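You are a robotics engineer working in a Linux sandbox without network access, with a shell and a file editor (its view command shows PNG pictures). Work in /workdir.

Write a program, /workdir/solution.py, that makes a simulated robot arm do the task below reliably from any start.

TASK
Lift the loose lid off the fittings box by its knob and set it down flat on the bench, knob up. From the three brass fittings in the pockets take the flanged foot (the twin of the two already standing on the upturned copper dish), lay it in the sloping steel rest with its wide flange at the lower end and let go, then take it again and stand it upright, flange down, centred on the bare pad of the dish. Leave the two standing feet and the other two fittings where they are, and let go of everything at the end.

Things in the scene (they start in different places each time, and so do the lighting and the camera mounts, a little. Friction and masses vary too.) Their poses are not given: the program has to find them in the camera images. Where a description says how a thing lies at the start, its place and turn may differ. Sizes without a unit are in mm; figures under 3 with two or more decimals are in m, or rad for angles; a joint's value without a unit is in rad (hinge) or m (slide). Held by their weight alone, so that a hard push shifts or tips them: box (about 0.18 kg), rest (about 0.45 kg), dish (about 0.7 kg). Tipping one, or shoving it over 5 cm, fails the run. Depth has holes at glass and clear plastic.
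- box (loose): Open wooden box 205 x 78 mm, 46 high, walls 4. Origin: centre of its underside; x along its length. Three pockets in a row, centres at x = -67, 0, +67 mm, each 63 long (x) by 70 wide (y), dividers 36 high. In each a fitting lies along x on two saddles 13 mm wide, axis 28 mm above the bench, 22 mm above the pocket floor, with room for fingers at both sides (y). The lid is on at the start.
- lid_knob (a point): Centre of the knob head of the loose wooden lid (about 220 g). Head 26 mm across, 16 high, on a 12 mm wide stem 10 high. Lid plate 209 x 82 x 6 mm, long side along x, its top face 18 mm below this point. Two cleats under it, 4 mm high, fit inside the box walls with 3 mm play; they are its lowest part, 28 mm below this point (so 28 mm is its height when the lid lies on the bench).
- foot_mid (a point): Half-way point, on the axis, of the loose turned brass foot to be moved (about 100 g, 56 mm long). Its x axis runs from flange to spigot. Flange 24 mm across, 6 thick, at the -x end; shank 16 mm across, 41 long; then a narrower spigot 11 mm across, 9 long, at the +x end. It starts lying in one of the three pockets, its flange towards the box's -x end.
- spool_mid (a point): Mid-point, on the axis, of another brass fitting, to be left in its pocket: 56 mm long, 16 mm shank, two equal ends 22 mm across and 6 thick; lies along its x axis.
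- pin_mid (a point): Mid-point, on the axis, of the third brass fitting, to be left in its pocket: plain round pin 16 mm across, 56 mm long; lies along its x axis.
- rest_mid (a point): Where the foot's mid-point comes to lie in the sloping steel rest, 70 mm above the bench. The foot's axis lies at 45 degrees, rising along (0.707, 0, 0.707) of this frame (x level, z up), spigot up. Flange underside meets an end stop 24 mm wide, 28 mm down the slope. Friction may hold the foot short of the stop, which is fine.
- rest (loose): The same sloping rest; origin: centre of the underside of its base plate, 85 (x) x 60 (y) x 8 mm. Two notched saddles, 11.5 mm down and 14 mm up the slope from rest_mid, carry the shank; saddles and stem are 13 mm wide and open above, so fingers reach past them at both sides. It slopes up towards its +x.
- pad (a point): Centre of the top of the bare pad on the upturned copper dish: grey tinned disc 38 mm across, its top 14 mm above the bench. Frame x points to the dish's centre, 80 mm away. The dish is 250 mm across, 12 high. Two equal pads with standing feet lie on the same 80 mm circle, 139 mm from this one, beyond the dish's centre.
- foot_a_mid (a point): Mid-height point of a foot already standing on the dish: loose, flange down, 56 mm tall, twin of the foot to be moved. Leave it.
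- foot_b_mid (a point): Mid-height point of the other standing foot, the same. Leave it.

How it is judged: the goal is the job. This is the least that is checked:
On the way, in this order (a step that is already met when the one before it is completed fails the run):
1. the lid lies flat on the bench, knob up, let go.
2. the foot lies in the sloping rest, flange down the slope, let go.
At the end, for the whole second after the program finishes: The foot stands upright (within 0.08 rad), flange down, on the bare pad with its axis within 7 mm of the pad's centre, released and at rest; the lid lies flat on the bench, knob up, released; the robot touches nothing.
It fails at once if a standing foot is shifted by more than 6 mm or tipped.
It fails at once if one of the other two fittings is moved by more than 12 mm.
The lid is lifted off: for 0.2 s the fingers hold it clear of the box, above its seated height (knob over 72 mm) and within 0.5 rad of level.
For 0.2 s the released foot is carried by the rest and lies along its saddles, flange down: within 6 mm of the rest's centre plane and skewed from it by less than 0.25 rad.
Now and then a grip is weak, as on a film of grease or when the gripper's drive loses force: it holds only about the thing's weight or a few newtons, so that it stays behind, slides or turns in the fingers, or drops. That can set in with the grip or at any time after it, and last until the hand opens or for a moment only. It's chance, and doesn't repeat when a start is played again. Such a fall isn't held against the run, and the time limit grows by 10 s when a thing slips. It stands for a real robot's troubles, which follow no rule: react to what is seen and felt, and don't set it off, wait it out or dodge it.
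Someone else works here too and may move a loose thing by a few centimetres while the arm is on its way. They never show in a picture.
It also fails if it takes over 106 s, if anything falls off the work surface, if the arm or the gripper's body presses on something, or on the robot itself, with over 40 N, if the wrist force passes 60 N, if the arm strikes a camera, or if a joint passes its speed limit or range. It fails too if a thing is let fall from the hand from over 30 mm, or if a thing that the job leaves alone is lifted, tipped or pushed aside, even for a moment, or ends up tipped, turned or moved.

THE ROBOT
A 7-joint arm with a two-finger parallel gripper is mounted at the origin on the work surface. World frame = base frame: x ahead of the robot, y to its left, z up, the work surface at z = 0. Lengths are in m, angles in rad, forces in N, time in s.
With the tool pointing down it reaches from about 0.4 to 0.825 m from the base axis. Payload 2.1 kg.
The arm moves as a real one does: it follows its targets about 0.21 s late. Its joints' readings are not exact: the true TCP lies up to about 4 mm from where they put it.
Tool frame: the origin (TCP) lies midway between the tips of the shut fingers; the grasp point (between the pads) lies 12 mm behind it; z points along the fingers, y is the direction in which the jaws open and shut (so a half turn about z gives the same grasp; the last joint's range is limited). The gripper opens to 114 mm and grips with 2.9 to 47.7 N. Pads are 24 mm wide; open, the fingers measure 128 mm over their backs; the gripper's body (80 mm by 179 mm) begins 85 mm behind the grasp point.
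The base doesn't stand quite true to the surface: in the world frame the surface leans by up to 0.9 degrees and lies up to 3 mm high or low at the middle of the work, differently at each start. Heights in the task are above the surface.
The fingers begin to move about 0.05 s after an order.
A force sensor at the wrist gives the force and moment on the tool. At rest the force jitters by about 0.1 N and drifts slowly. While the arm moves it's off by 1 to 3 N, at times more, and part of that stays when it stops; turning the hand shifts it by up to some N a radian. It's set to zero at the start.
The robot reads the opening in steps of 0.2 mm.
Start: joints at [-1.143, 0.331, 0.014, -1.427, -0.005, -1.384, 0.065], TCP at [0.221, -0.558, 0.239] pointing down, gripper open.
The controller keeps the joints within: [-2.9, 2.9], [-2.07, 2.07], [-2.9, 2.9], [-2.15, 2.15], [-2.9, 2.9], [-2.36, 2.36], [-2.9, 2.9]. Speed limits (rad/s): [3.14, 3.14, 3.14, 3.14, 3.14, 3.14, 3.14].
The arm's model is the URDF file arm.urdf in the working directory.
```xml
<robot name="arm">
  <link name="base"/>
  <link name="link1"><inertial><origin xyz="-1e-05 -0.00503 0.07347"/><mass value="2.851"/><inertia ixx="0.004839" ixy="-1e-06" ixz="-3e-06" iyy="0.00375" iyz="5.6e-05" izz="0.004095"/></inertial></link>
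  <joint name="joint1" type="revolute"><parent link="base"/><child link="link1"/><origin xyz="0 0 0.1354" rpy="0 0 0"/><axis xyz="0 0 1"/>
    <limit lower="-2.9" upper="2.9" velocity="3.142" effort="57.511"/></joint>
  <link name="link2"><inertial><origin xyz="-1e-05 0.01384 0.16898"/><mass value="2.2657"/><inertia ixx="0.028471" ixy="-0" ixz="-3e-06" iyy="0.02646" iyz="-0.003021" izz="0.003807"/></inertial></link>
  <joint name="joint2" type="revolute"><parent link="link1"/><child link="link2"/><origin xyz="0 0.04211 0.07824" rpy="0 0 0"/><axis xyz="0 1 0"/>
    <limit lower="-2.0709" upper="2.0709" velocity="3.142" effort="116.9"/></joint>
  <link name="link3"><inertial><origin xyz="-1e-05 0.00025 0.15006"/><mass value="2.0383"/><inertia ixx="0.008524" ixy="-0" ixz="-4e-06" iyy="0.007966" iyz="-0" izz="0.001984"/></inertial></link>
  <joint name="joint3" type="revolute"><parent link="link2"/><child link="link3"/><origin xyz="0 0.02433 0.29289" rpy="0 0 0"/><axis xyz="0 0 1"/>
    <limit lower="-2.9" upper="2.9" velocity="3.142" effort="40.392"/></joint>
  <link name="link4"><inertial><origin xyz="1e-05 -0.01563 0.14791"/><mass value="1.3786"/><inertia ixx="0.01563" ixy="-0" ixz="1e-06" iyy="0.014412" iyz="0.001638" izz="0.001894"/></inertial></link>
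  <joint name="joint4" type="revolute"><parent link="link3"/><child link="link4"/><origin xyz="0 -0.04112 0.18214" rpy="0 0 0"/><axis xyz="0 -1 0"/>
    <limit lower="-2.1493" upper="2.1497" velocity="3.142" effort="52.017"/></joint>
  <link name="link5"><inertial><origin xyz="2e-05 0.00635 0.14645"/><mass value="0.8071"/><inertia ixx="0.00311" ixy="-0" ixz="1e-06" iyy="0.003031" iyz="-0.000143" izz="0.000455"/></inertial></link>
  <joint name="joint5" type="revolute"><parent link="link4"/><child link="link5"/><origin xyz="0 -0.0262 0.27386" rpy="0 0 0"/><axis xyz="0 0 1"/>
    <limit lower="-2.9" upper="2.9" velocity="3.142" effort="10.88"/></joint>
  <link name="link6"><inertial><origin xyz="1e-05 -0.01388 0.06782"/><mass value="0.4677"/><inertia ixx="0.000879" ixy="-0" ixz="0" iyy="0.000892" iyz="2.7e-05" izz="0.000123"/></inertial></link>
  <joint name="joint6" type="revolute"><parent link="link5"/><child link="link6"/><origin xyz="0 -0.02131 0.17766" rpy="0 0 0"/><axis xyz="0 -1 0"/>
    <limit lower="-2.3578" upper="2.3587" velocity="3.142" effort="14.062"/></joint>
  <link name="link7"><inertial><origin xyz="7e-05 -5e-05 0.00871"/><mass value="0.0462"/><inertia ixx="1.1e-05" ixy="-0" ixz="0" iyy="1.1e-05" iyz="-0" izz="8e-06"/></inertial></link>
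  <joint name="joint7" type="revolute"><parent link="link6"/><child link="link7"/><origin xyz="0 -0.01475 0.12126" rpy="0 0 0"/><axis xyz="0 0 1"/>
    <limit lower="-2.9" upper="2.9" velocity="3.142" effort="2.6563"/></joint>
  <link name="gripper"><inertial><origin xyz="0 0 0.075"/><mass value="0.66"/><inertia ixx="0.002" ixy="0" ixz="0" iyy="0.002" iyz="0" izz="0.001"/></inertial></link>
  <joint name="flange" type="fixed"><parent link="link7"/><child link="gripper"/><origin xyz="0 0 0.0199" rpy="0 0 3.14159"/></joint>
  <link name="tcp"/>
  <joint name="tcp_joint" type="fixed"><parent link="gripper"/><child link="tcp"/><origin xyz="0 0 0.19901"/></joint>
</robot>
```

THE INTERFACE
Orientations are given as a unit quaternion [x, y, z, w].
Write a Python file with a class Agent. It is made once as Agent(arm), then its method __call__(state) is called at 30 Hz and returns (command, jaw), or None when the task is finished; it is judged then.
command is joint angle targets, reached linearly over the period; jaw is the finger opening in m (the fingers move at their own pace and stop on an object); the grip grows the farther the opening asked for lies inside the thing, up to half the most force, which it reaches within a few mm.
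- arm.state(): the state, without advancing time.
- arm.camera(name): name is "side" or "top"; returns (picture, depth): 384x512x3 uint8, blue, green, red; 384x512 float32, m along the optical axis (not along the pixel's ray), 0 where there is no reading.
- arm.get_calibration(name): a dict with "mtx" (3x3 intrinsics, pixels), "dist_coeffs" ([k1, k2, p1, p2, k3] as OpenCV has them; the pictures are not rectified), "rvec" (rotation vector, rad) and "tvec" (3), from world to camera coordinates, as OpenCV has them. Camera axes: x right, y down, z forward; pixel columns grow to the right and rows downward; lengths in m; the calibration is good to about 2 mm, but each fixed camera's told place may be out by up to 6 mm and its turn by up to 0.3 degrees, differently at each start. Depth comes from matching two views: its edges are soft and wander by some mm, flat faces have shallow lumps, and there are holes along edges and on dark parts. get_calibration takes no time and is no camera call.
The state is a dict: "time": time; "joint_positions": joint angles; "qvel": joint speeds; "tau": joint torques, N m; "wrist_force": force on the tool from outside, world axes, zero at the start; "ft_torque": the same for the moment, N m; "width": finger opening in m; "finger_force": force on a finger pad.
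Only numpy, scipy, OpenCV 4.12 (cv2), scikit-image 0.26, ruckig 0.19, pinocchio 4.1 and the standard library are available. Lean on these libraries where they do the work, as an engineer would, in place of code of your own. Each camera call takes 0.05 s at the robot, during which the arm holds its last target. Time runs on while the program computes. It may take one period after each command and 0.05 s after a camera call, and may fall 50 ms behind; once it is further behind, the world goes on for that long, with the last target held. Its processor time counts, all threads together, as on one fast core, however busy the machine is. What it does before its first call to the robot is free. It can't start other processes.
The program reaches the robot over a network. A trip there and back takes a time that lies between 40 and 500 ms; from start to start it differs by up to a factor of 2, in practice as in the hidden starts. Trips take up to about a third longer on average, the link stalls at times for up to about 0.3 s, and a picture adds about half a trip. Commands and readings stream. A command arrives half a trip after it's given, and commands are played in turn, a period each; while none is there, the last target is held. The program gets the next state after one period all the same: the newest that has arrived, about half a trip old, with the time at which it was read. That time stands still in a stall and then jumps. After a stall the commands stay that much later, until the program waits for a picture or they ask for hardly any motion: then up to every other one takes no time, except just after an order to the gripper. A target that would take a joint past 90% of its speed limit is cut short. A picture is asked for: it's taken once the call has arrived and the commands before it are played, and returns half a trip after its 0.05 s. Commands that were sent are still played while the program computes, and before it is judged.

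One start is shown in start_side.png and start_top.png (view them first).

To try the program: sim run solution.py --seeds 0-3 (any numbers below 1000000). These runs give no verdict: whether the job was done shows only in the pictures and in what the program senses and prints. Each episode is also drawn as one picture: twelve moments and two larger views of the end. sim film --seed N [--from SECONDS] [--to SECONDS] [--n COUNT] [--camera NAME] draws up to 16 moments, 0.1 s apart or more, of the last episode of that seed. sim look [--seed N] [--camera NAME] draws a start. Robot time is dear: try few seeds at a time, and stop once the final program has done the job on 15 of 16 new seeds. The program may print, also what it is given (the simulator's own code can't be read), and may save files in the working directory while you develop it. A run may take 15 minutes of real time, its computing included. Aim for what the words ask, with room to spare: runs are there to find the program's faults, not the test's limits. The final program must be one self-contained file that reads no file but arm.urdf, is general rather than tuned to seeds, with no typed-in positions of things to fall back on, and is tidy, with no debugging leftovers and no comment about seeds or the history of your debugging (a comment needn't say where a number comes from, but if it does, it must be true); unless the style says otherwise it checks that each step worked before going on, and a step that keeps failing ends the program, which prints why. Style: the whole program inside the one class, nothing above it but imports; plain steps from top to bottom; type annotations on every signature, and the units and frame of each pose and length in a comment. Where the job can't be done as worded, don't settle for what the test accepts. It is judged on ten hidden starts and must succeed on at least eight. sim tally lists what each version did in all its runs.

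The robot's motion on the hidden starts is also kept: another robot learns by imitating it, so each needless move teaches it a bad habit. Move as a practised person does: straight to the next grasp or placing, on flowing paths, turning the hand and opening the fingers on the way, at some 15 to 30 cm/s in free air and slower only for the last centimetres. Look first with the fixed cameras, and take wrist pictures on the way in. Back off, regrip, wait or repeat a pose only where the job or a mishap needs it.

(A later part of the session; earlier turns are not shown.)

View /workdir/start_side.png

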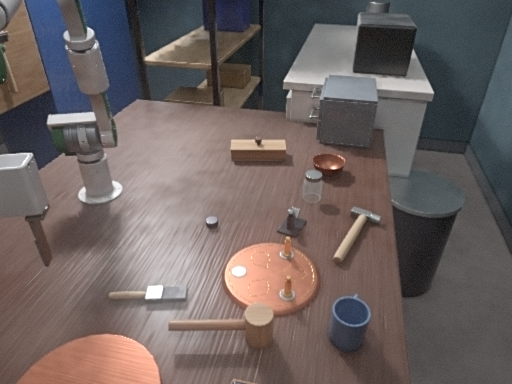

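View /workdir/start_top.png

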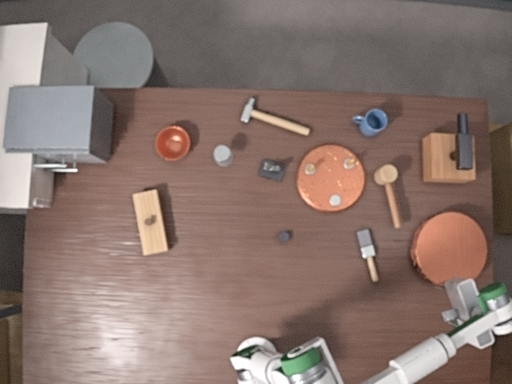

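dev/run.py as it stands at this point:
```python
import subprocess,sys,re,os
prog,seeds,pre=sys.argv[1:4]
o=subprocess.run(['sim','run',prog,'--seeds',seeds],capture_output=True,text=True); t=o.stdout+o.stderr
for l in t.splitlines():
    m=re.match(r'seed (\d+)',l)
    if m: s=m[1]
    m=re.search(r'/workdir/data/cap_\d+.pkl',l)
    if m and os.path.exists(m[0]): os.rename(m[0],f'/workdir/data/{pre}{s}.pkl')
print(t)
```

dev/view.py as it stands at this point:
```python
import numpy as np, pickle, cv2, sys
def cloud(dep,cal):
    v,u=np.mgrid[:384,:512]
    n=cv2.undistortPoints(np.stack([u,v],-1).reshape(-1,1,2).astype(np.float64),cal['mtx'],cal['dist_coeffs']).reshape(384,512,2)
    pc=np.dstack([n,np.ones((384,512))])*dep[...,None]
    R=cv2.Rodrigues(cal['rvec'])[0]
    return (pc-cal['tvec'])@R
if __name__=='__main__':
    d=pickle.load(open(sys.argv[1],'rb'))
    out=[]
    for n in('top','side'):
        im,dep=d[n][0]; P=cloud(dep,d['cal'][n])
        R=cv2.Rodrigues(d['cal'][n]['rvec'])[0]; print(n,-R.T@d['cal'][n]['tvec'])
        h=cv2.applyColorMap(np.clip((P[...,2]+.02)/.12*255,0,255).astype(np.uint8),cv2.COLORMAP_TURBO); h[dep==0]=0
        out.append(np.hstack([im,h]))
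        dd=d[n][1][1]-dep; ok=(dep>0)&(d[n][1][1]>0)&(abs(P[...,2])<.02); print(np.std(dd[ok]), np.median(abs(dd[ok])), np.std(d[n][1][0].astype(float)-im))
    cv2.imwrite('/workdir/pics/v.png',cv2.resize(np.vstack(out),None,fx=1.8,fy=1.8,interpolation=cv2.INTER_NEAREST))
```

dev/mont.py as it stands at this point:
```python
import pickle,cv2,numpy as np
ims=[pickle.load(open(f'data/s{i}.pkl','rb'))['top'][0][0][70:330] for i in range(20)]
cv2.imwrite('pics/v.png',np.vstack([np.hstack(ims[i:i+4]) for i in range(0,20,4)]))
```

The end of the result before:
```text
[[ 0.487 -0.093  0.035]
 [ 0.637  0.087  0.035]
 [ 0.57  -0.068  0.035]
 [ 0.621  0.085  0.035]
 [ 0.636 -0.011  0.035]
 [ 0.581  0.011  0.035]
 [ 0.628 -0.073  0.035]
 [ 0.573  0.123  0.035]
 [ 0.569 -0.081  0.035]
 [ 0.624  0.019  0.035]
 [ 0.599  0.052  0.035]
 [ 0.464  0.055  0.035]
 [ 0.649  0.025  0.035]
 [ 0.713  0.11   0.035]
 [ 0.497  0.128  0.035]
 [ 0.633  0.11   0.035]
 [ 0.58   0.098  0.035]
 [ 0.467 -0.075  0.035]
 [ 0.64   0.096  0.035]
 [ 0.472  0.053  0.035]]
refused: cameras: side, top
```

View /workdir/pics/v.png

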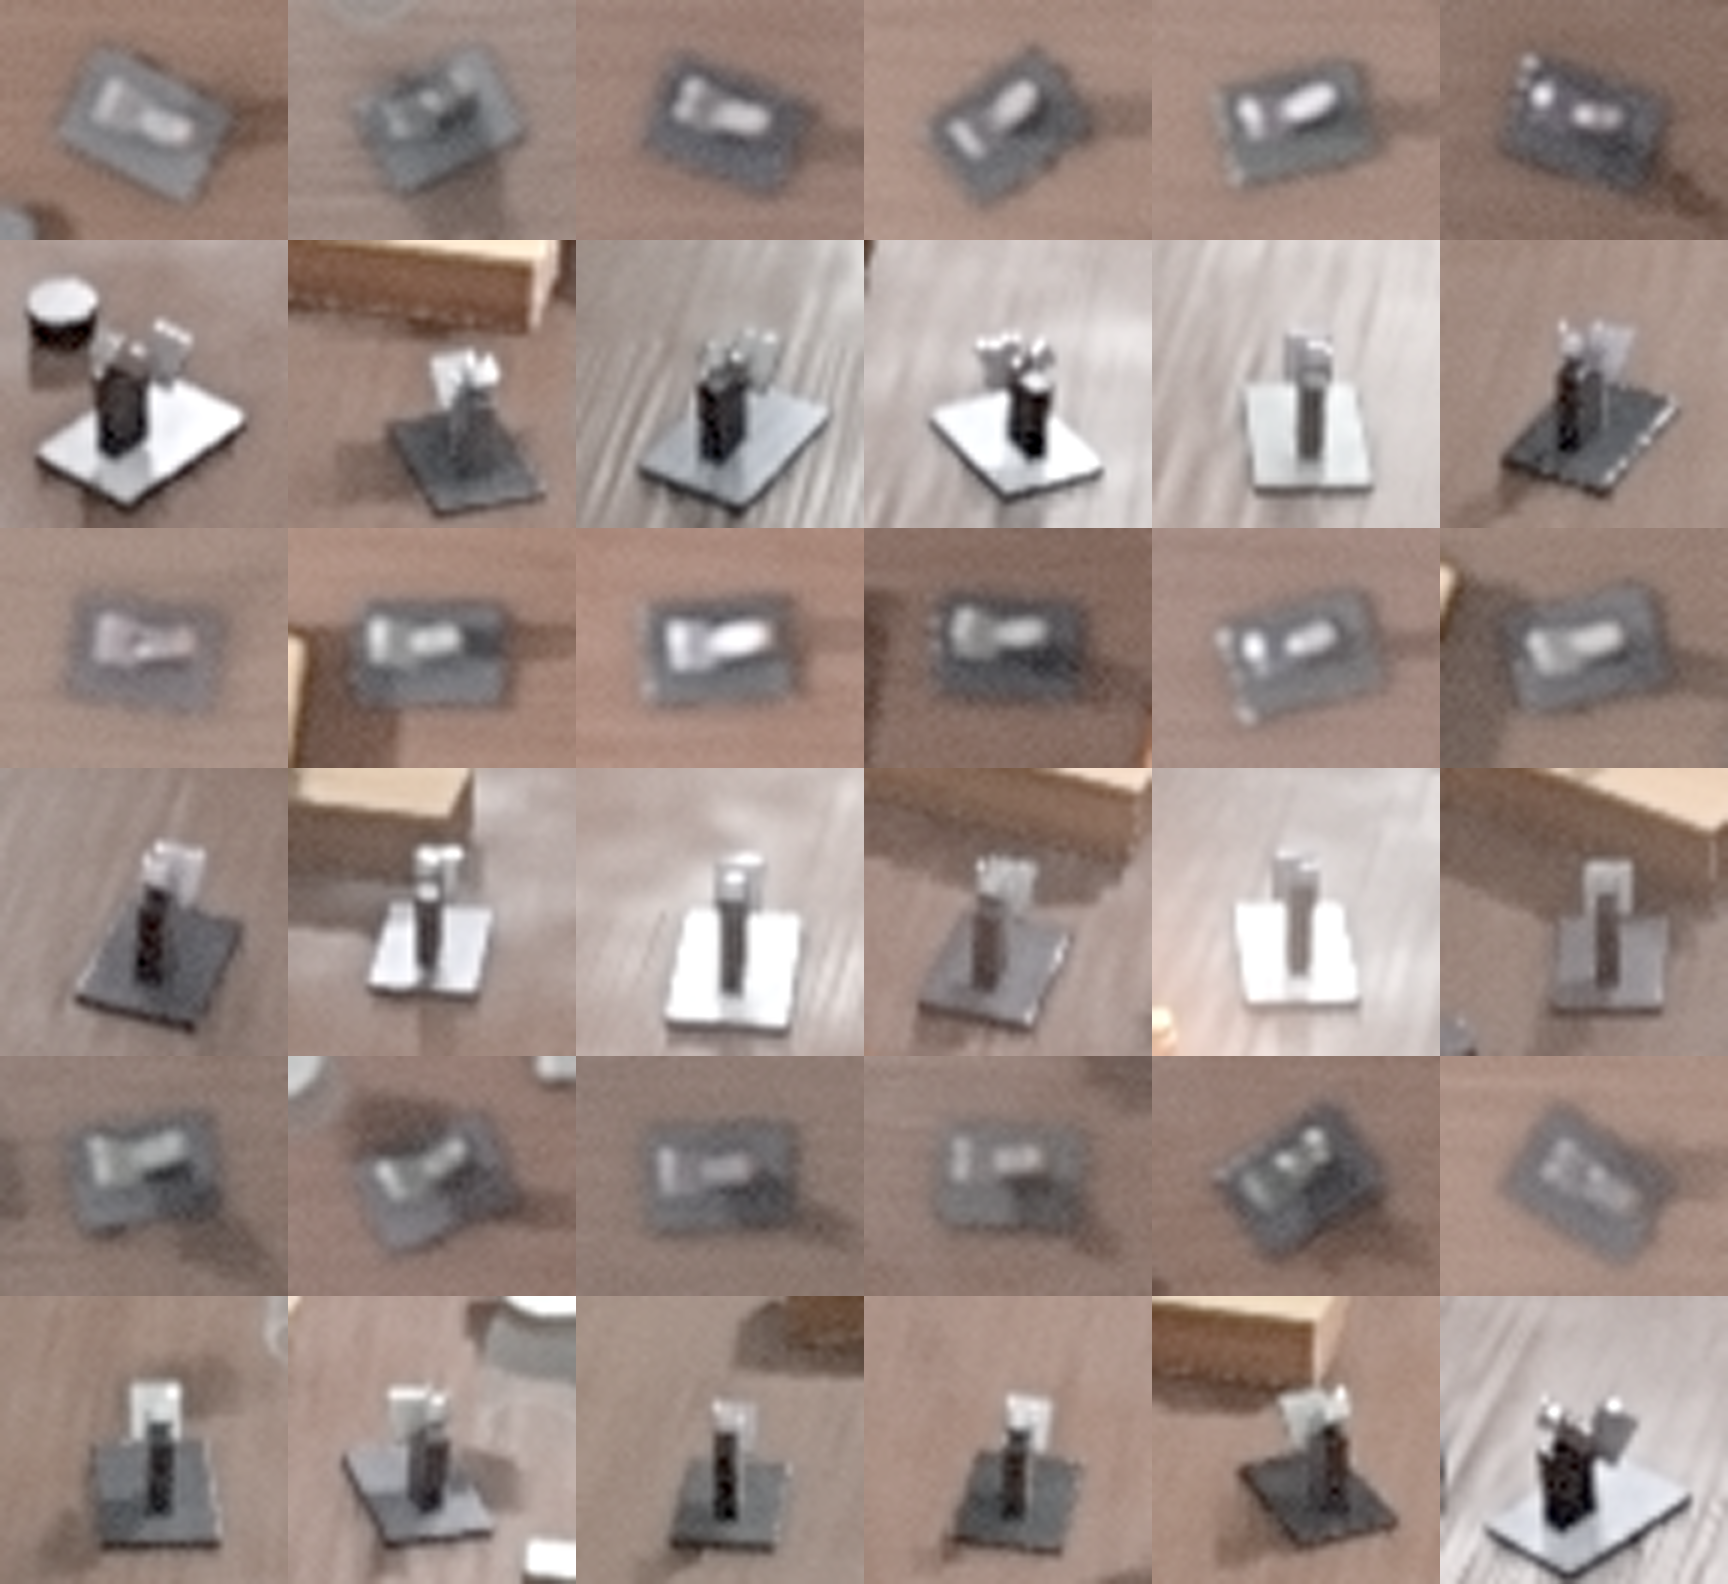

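```bash
cd /workdir; cat > dev/explore.py <<'E'
import numpy as np, pickle, time, pinocchio as pin, cv2
from scipy.spatial.transform import Rotation as Rot
class Agent:
    def __init__(s, arm):
        s.m=pin.buildModelFromUrdf('arm.urdf'); s.d=s.m.createData(); s.f=s.m.getFrameId('tcp')
        s.arm=arm; s.g=s.run(); s.log=[]; s.pics=[]
    def fk(s,q):
        pin.framesForwardKinematics(s.m,s.d,q); return s.d.oMf[s.f].homogeneous.copy()
    def R(s,yaw,tilt): return Rot.from_euler('ZY',[yaw,np.pi+tilt]).as_matrix()
    def ik(s,p,q):
        R=s.R(p[3],p[4])
        for i in range(6):
            T=s.fk(q); e=np.r_[p[:3]-T[:3,3],pin.log3(R@T[:3,:3].T)]
            J=pin.computeFrameJacobian(s.m,s.d,q,s.f,pin.LOCAL_WORLD_ALIGNED)
            q=q+J.T@np.linalg.solve(J@J.T+1e-5*np.eye(6),e)
        return q
    def move(s,p,T):
        a=s.p; p=np.array(p,float); n=int(T*30)
        for k in range(1,n+1):
            u=k/n; u=u**3*(10-15*u+6*u*u); s.p=a+(p-a)*u; s.q=s.ik(s.p,s.q); yield
        for k in range(24): yield
    def snap(s):
        s.pics.append({'top':s.arm.camera('top'),'side':s.arm.camera('side'),'state':s.arm.state(),'p':s.p.copy(),'q':s.q.copy()})
    def run(s):
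        s.q=s.st['joint_positions'].copy(); T=s.fk(s.q); print(np.round(T,3))
        yaw=np.arctan2(-T[0,1],T[1,1]); print(yaw); s.p=np.r_[T[:3,3],yaw,0,.114]; s.snap()
        for p,T in [([.55,-.55,.33,0,0,.114],2),([.55,-.55,.33,-.8,0,.06],1),([.55,-.55,.33,-1.4,0,.04],1),([.55,-.55,.33,-1.4,0,.114],.5),([.55,-.55,.4,-1.4,-.6,.016],1.3),([.58,0,.13,-1.57,-.785,.016],3),([.58,0,.13,-1.57,0,.045],1.5),([.55,.35,.13,0,0,.05],2)]:
            yield from s.move(p,T); s.snap(); print(np.round(s.q,2),np.round(s.st['joint_positions']-s.q,4))
        fn='/workdir/data/cap_%d.pkl'%(time.time_ns())
        pickle.dump({'cal':{n:s.arm.get_calibration(n) for n in('top','side')},'pics':s.pics,'log':s.log},open(fn,'wb')); print(fn)
    def __call__(s, st):
        s.st=st
        try: next(s.g)
        except StopIteration: return None
        s.log.append((st,s.q.copy(),s.p.copy()))
        return s.q,s.p[5]
E
python - <<'E'
import sys; sys.path.insert(0,'dev')
from explore import *
a=Agent(None); T=a.fk(np.array([-1.143, 0.331, 0.014, -1.427, -0.005, -1.384, 0.065])); print(T.round(3), np.arctan2(-T[0,1],T[1,1])); print(a.R(np.arctan2(-T[0,1],T[1,1]),0).round(3)); print(a.R(0,-.785).round(2))
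E
```

```text
[[ 0.368 -0.93  -0.     0.221]
 [-0.93  -0.368  0.    -0.558]
 [-0.     0.    -1.     0.238]
 [ 0.     0.     0.     1.   ]] 1.9477658569709555
[[ 0.368 -0.93  -0.   ]
 [-0.93  -0.368  0.   ]
 [-0.     0.    -1.   ]]
[[-0.71  0.    0.71]
 [ 0.    1.    0.  ]
 [-0.71  0.   -0.71]]
```

```bash
cd /workdir; sed -i "s/Rot.from_euler('ZY',\[yaw,np.pi+tilt\])/Rot.from_euler('ZYX',[yaw,tilt,np.pi])/; s/yaw=np.arctan2(-T\[0,1\],T\[1,1\])/yaw=np.arctan2(T[1,0],T[0,0])/" dev/explore.py; python dev/run.py dev/explore.py 3 e
cat > dev/t.py <<'E'
import pickle,cv2,numpy as np
d=pickle.load(open('data/e3.pkl','rb'))
ims=[np.vstack([p['side'][0],p['top'][0]]) for p in d['pics'][1:]]
cv2.imwrite('pics/v.png',np.vstack([np.hstack(ims[:4]),np.hstack(ims[4:])]))
E
python dev/t.py
```

View /workdir/pics/v.png

```text
seed 3: ran (24.03 s)
  peaks (forces smoothed over 0.04 s; joint_speed as a share of its limit): {'wrist_N': 0.73, 'joint_speed': 0.44}; upsets: ['rest was moved 25 mm at 14.7 s']
  printed:
    [[ 0.37  -0.929  0.003  0.224]
     [-0.929 -0.37   0.006 -0.555]
     [-0.004 -0.005 -1.     0.236]
     [ 0.     0.     0.     1.   ]]
    -1.1921926115489516
    [-0.87  0.75  0.42 -0.56 -0.3  -1.86 -0.64] [ 0.0001 -0.0001 -0.     -0.0001  0.      0.0002 -0.0008]
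    [-0.83  0.76  0.31 -0.54 -0.23 -1.86  0.13] [-0.     -0.      0.0002 -0.     -0.0001 -0.0001  0.0008]
    [-0.81  0.77  0.23 -0.52 -0.17 -1.86  0.71] [-0.     -0.      0.     -0.     -0.     -0.     -0.0001]
    [-0.81  0.77  0.23 -0.52 -0.17 -1.86  0.71] [-0.  0.  0. -0.  0.  0.  0.]
    [-0.56  0.39 -0.   -1.16 -0.47 -1.21  0.93] [-0.0003  0.0002 -0.      0.0002  0.0002 -0.0005 -0.    ]
    [ 0.31  0.53  0.17 -1.68 -0.77 -1.44  2.35] [ 0.     -0.0001 -0.0002 -0.     -0.      0.0001 -0.    ]
    [-0.14  0.33  0.25 -1.68 -0.09 -1.14  1.71] [ 0.0013  0.     -0.     -0.0001 -0.0001 -0.0001 -0.0001]
    [ 0.14  0.46  0.68 -1.55 -0.3  -1.23  0.87] [-0.0026 -0.     -0.0002 -0.     -0.0004 -0.0001 -0.0003]
    /workdir/data/cap_1799224627522739631.pkl
seed 3 drawn, picture: /workdir/pics/film_21_3.png
1 run
```

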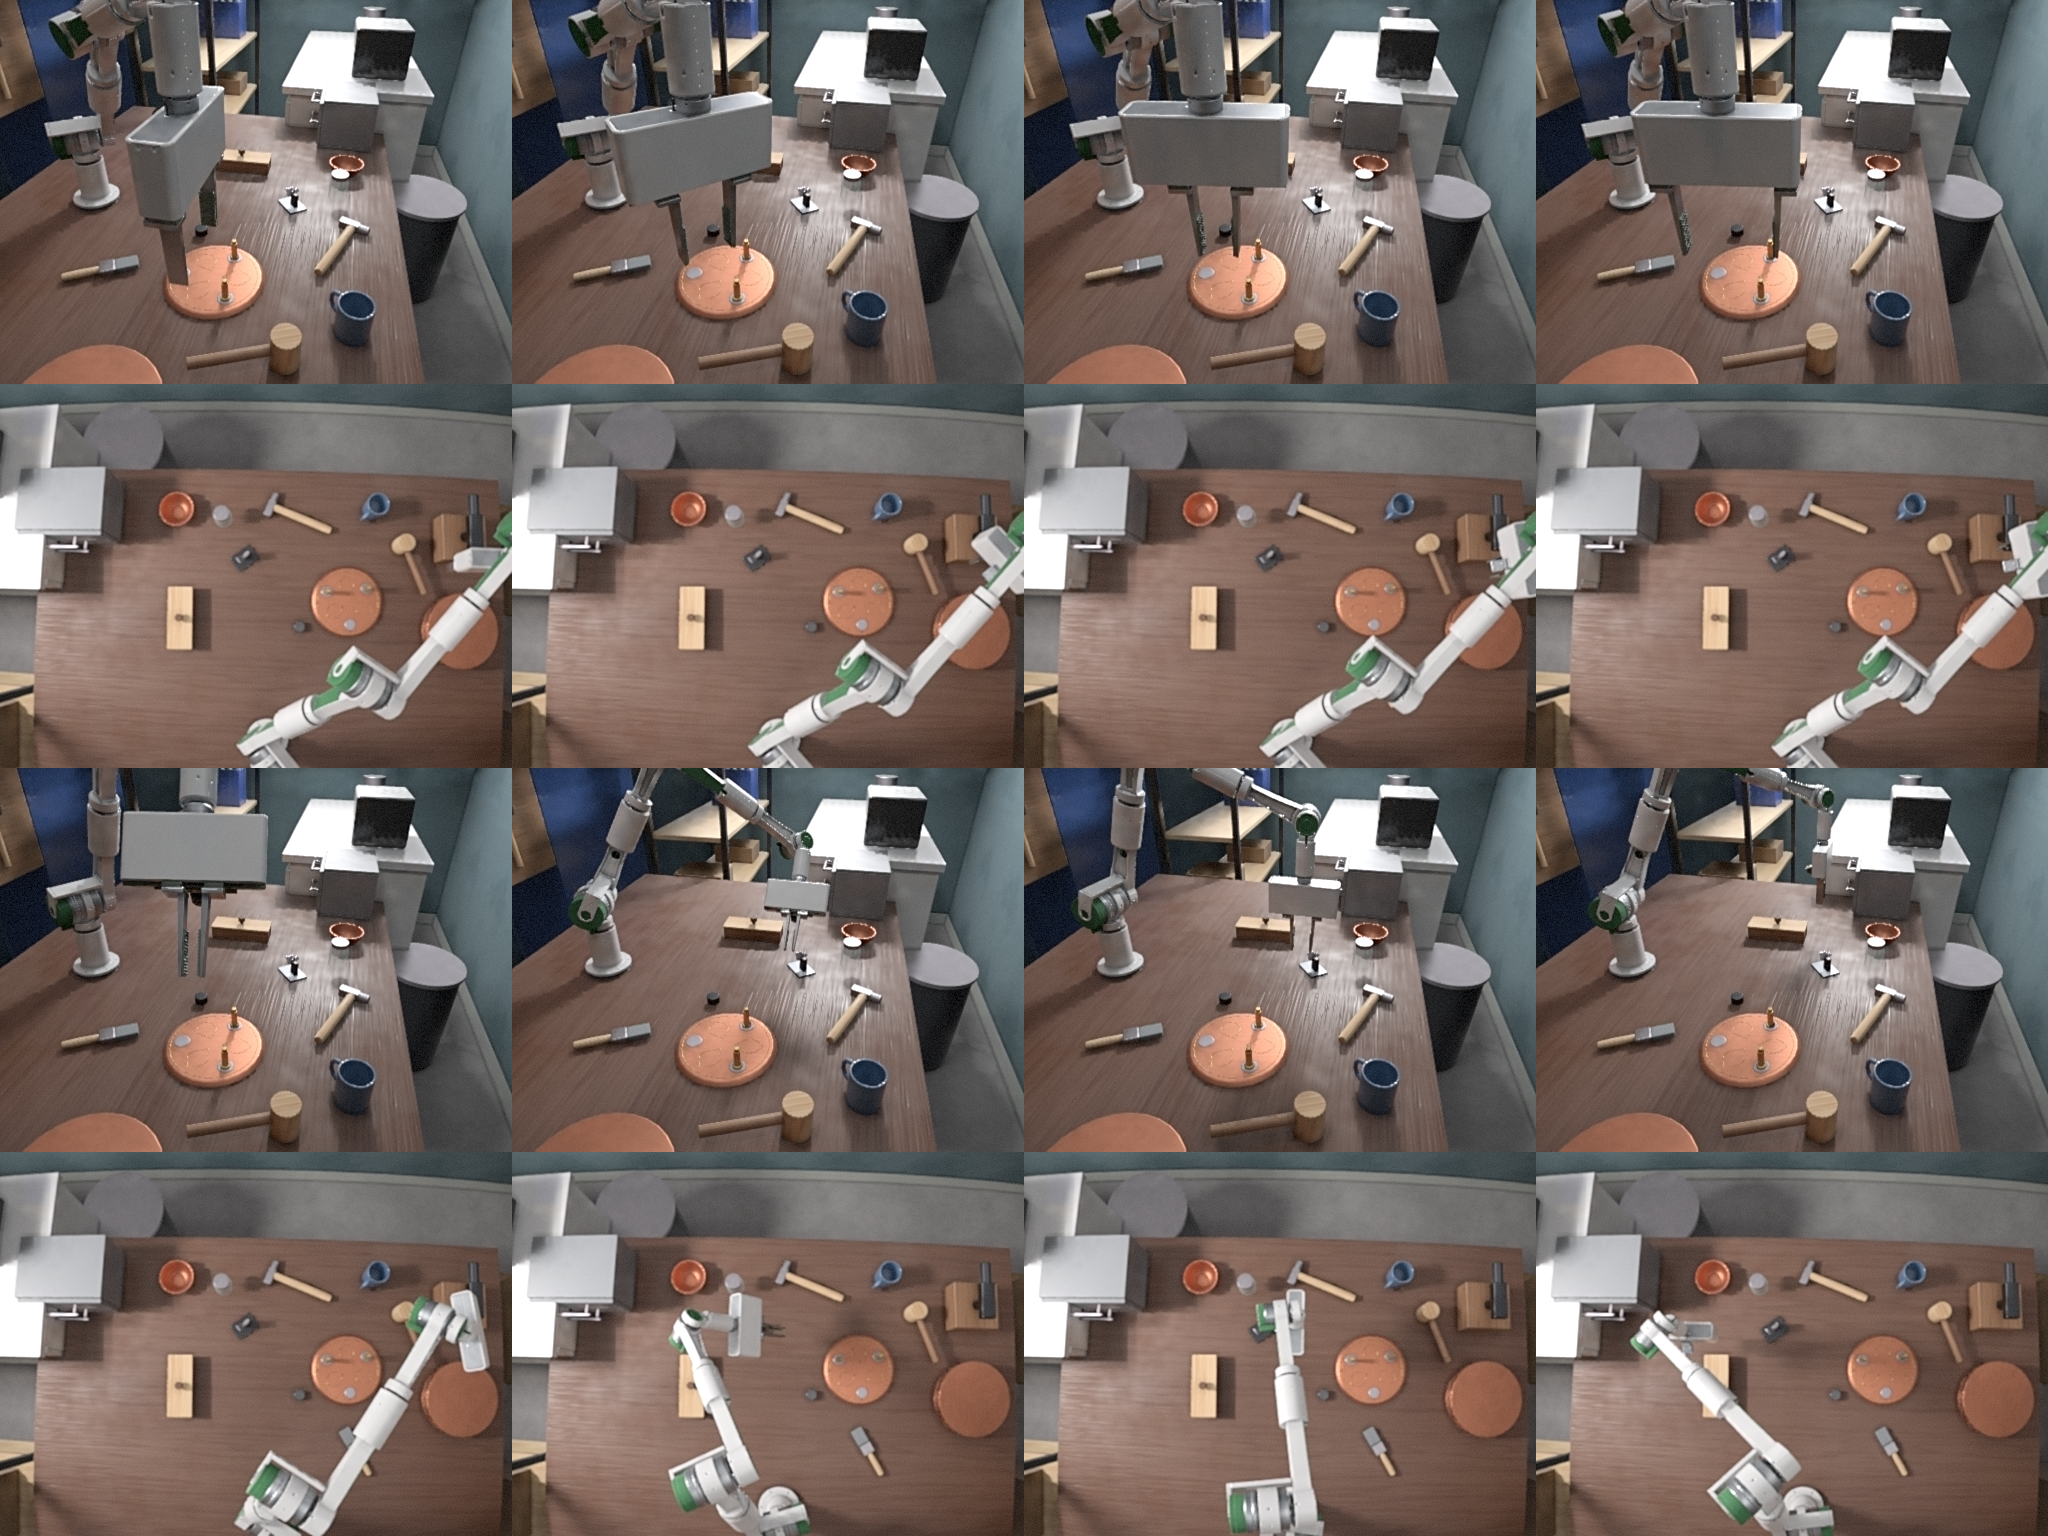

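```bash
cd /workdir; cat > dev/t.py <<'E'
import pickle,cv2,numpy as np,sys
sys.path.insert(0,'dev')
from explore import Agent
from view import cloud
np.set_printoptions(precision=4,suppress=True,linewidth=200)
d=pickle.load(open('data/e3.pkl','rb')); a=Agent(None)
for k,(st,q,p) in enumerate(d['log']):
    if 280<k<420 and k%3==0 : print(k,round(st['time'],3),p[:3],a.fk(st['joint_positions'])[:3,3],st['wrist_force'].round(2),round(st['width'],4),round(p[5],4))
out=[]
for i,n in [(1,'side'),(2,'side'),(3,'side'),(5,'side'),(6,'top'),(6,'side'),(7,'top'),(8,'top')]:
    p=d['pics'][i]; T=a.fk(p['state']['joint_positions']); c=d['cal'][n]
    u,v=cv2.projectPoints((T@[0,0,-.11,1])[None,:3],c['rvec'],c['tvec'],c['mtx'],c['dist_coeffs'])[0].ravel()
    r=100 if i<6 else 50
    out.append(cv2.resize((255*(cv2.getRectSubPix(p[n][0],(2*r,2*r),(round(u)+.5,round(v)+.5))/255.)**.7).astype(np.uint8),(500,500),interpolation=cv2.INTER_CUBIC))
cv2.imwrite('pics/v.png',np.vstack([np.hstack(out[:4]),np.hstack(out[4:])]))
# tool-frame cloud
im=np.zeros((900,1800,3),np.uint8)
cols=[(255,0,0),(0,255,0),(0,0,255),(255,255,0),(255,0,255),(0,255,255),(255,255,255)]
for j,(i,n) in enumerate([(1,'side'),(2,'side'),(3,'side'),(5,'side'),(0,'side'),(6,'top')]):
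    p=d['pics'][i]; T=a.fk(p['state']['joint_positions']); P=cloud(p[n][1],d['cal'][n])[p[n][1]>0]; P=(P-T[:3,3])@T[:3,:3]*1000
    P=P[(abs(P[:,0])<90)&(abs(P[:,1])<110)&(P[:,2]>-260)&(P[:,2]<20)]
    for x,y,z in P:
        im[int(800+3*z),int(350+3*y)]=cols[j]; im[int(800+3*z),int(980+3*x)]=cols[j]
        if -180<z<-100: im[int(400+3*y),int(1520+3*x)]=cols[j]
for z in range(-250,1,50): cv2.line(im,(0,800+3*z),(1250,800+3*z),(70,70,70))
for x in range(-100,101,50):
    cv2.line(im,(350+3*x,0),(350+3*x,900),(70,70,70))
for x in (-40,-20,0,20,40):
    cv2.line(im,(980+3*x,0),(980+3*x,900),(70,70,70));cv2.line(im,(1520+3*x,0),(1520+3*x,900),(70,70,70))
cv2.imwrite('pics/w.png',im)
E
python dev/t.py
```

View /workdir/pics/v.png

View /workdir/pics/w.png

View /workdir/pics/film_21_3.png

```text
282 11.575 [ 0.55 -0.55  0.4 ] [ 0.5497 -0.5498  0.399 ] [-0.15 -0.01 -0.7 ] 0.0161 0.016
285 11.667 [ 0.55 -0.55  0.4 ] [ 0.5496 -0.55    0.3994] [ 0.15 -0.2  -0.91] 0.0161 0.016
288 11.75 [ 0.55 -0.55  0.4 ] [ 0.5496 -0.5501  0.3996] [ 0.03 -0.3  -1.03] 0.0161 0.016
291 11.875 [ 0.55 -0.55  0.4 ] [ 0.5497 -0.5501  0.3998] [ 0.09 -0.25 -0.83] 0.0161 0.016
294 11.975 [ 0.55 -0.55  0.4 ] [ 0.5498 -0.5501  0.3999] [ 0.12 -0.17 -1.02] 0.0161 0.016
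297 12.508 [ 0.55   -0.5495  0.3998] [ 0.55 -0.55  0.4 ] [-0.07 -0.12 -0.9 ] 0.0161 0.016
300 12.625 [ 0.5501 -0.5477  0.3989] [ 0.55 -0.55  0.4 ] [ 0.05 -0.42 -0.92] 0.0161 0.016
303 12.717 [ 0.5503 -0.5437  0.3969] [ 0.55 -0.55  0.4 ] [ 0.08 -0.11 -0.79] 0.0161 0.016
306 12.825 [ 0.5507 -0.5368  0.3935] [ 0.55   -0.5496  0.3997] [ 0.01 -0.28 -0.73] 0.0161 0.016
309 12.917 [ 0.5513 -0.5268  0.3886] [ 0.5499 -0.5484  0.3991] [ 0.83 -0.13 -0.82] 0.0161 0.016
312 12.992 [ 0.552  -0.5133  0.382 ] [ 0.5499 -0.5465  0.3981] [ 0.36 -0.19 -0.61] 0.0161 0.016
315 13.125 [ 0.5529 -0.4962  0.3736] [ 0.5494 -0.5405  0.3948] [-0.17 -1.15  0.07] 0.0161 0.016
318 13.225 [ 0.554  -0.4758  0.3636] [ 0.5493 -0.5334  0.3911] [-0.68 -0.91 -0.32] 0.0161 0.016
321 13.325 [ 0.5553 -0.4521  0.3519] [ 0.5507 -0.522   0.3859] [-0.12 -0.99  0.52] 0.0161 0.016
324 13.408 [ 0.5568 -0.4254  0.3388] [ 0.5517 -0.5102  0.3802] [ 0.09 -1.23  0.18] 0.0161 0.016
327 13.525 [ 0.5584 -0.3961  0.3245] [ 0.5531 -0.4898  0.3704] [ 0.29 -1.57 -2.26] 0.0161 0.016
330 13.592 [ 0.5601 -0.3648  0.3091] [ 0.5541 -0.476   0.3637] [-0.01 -1.51 -3.14] 0.0161 0.016
333 13.708 [ 0.5619 -0.3318  0.2929] [ 0.5559 -0.4484  0.3502] [-0.56 -0.73 -0.91] 0.0161 0.016
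336 13.825 [ 0.5638 -0.2979  0.2762] [ 0.5579 -0.4171  0.3348] [ 1.14 -2.22 -0.01] 0.0161 0.016
339 13.908 [ 0.5656 -0.2635  0.2594] [ 0.5591 -0.3935  0.323 ] [ 1.17 -0.99 -0.84] 0.0161 0.016
342 14.025 [ 0.5675 -0.2294  0.2426] [ 0.5611 -0.3573  0.3049] [-2.32  0.87  0.05] 0.0161 0.016
345 14.125 [ 0.5693 -0.1961  0.2263] [ 0.5633 -0.3243  0.2886] [-2.5   0.37 -0.29] 0.0161 0.016
348 14.208 [ 0.571  -0.1641  0.2106] [ 0.5671 -0.2958  0.2762] [-1.11 -0.84 -0.25] 0.0161 0.016
351 14.325 [ 0.5727 -0.1341  0.1958] [ 0.5701 -0.255   0.2575] [ 0.75 -0.07 -0.59] 0.0161 0.016
354 14.4 [ 0.5742 -0.1065  0.1823] [ 0.572  -0.2286  0.245 ] [ 0.2   0.18 -0.4 ] 0.0161 0.016
357 14.517 [ 0.5755 -0.0818  0.1701] [ 0.574  -0.1905  0.2262] [-0.14  0.4  -0.3 ] 0.0161 0.016
360 14.617 [ 0.5767 -0.0602  0.1596] [ 0.5757 -0.1591  0.2108] [ 0.58 -1.57 -0.52] 0.0161 0.016
363 14.725 [ 0.5777 -0.042   0.1506] [ 0.5772 -0.1274  0.195 ] [-0.33 -0.25  0.45] 0.0161 0.016
366 14.817 [ 0.5785 -0.0274  0.1434] [ 0.5766 -0.1033  0.1816] [-0.73 -0.43 -0.14] 0.0161 0.016
369 14.925 [ 0.5791 -0.0162  0.1379] [ 0.5777 -0.0777  0.1689] [-0.57 -0.81 -0.8 ] 0.0161 0.016
372 14.933 [ 0.5795 -0.0083  0.1341] [ 0.5778 -0.0758  0.168 ] [-0.95 -0.78 -0.18] 0.0161 0.016
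375 14.933 [ 0.5798 -0.0034  0.1317] [ 0.5778 -0.0758  0.168 ] [-0.95 -0.78 -0.18] 0.0161 0.016
378 15.225 [ 0.58   -0.0009  0.1304] [ 0.5791 -0.0297  0.1455] [-0.38 -0.14 -0.64] 0.0161 0.016
381 15.325 [ 0.58   -0.0001  0.13  ] [ 0.5791 -0.0257  0.1433] [ 0.05 -0.56 -0.37] 0.0161 0.016
384 15.417 [0.58 0.   0.13] [ 0.5793 -0.022   0.1405] [ 0.59 -0.03 -0.72] 0.0161 0.016
387 15.517 [0.58 0.   0.13] [ 0.5796 -0.0154  0.1368] [ 1.03 -0.35 -0.71] 0.0161 0.016
390 15.625 [0.58 0.   0.13] [ 0.5799 -0.0075  0.1335] [ 1.11 -0.1  -0.24] 0.0161 0.016
393 15.725 [0.58 0.   0.13] [ 0.58   -0.0019  0.1314] [ 0.89 -0.28 -0.88] 0.0161 0.016
396 15.808 [0.58 0.   0.13] [ 0.5801 -0.0008  0.1308] [ 0.6  -0.57 -0.58] 0.0161 0.016
399 15.925 [0.58 0.   0.13] [ 0.5801 -0.0002  0.1303] [ 0.44 -0.71 -0.47] 0.0161 0.016
402 16.017 [0.58 0.   0.13] [ 0.58   -0.0001  0.1302] [ 0.28 -0.84 -0.45] 0.0161 0.016
405 16.125 [0.58 0.   0.13] [ 0.58   -0.0001  0.1301] [ 0.44 -0.77 -0.51] 0.0161 0.016
408 16.225 [0.58 0.   0.13] [ 0.58   -0.0001  0.1301] [ 0.3  -0.71 -0.43] 0.0161 0.016
411 16.767 [0.58 0.   0.13] [ 0.58 -0.    0.13] [ 0.27 -0.7  -0.39] 0.0161 0.0162
414 16.867 [0.58 0.   0.13] [ 0.58 -0.    0.13] [ 0.25 -0.71 -0.53] 0.0161 0.0169
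417 16.967 [0.58 0.   0.13] [0.5799 0.     0.1299] [ 0.24 -0.62 -0.29] 0.0161 0.0182
```

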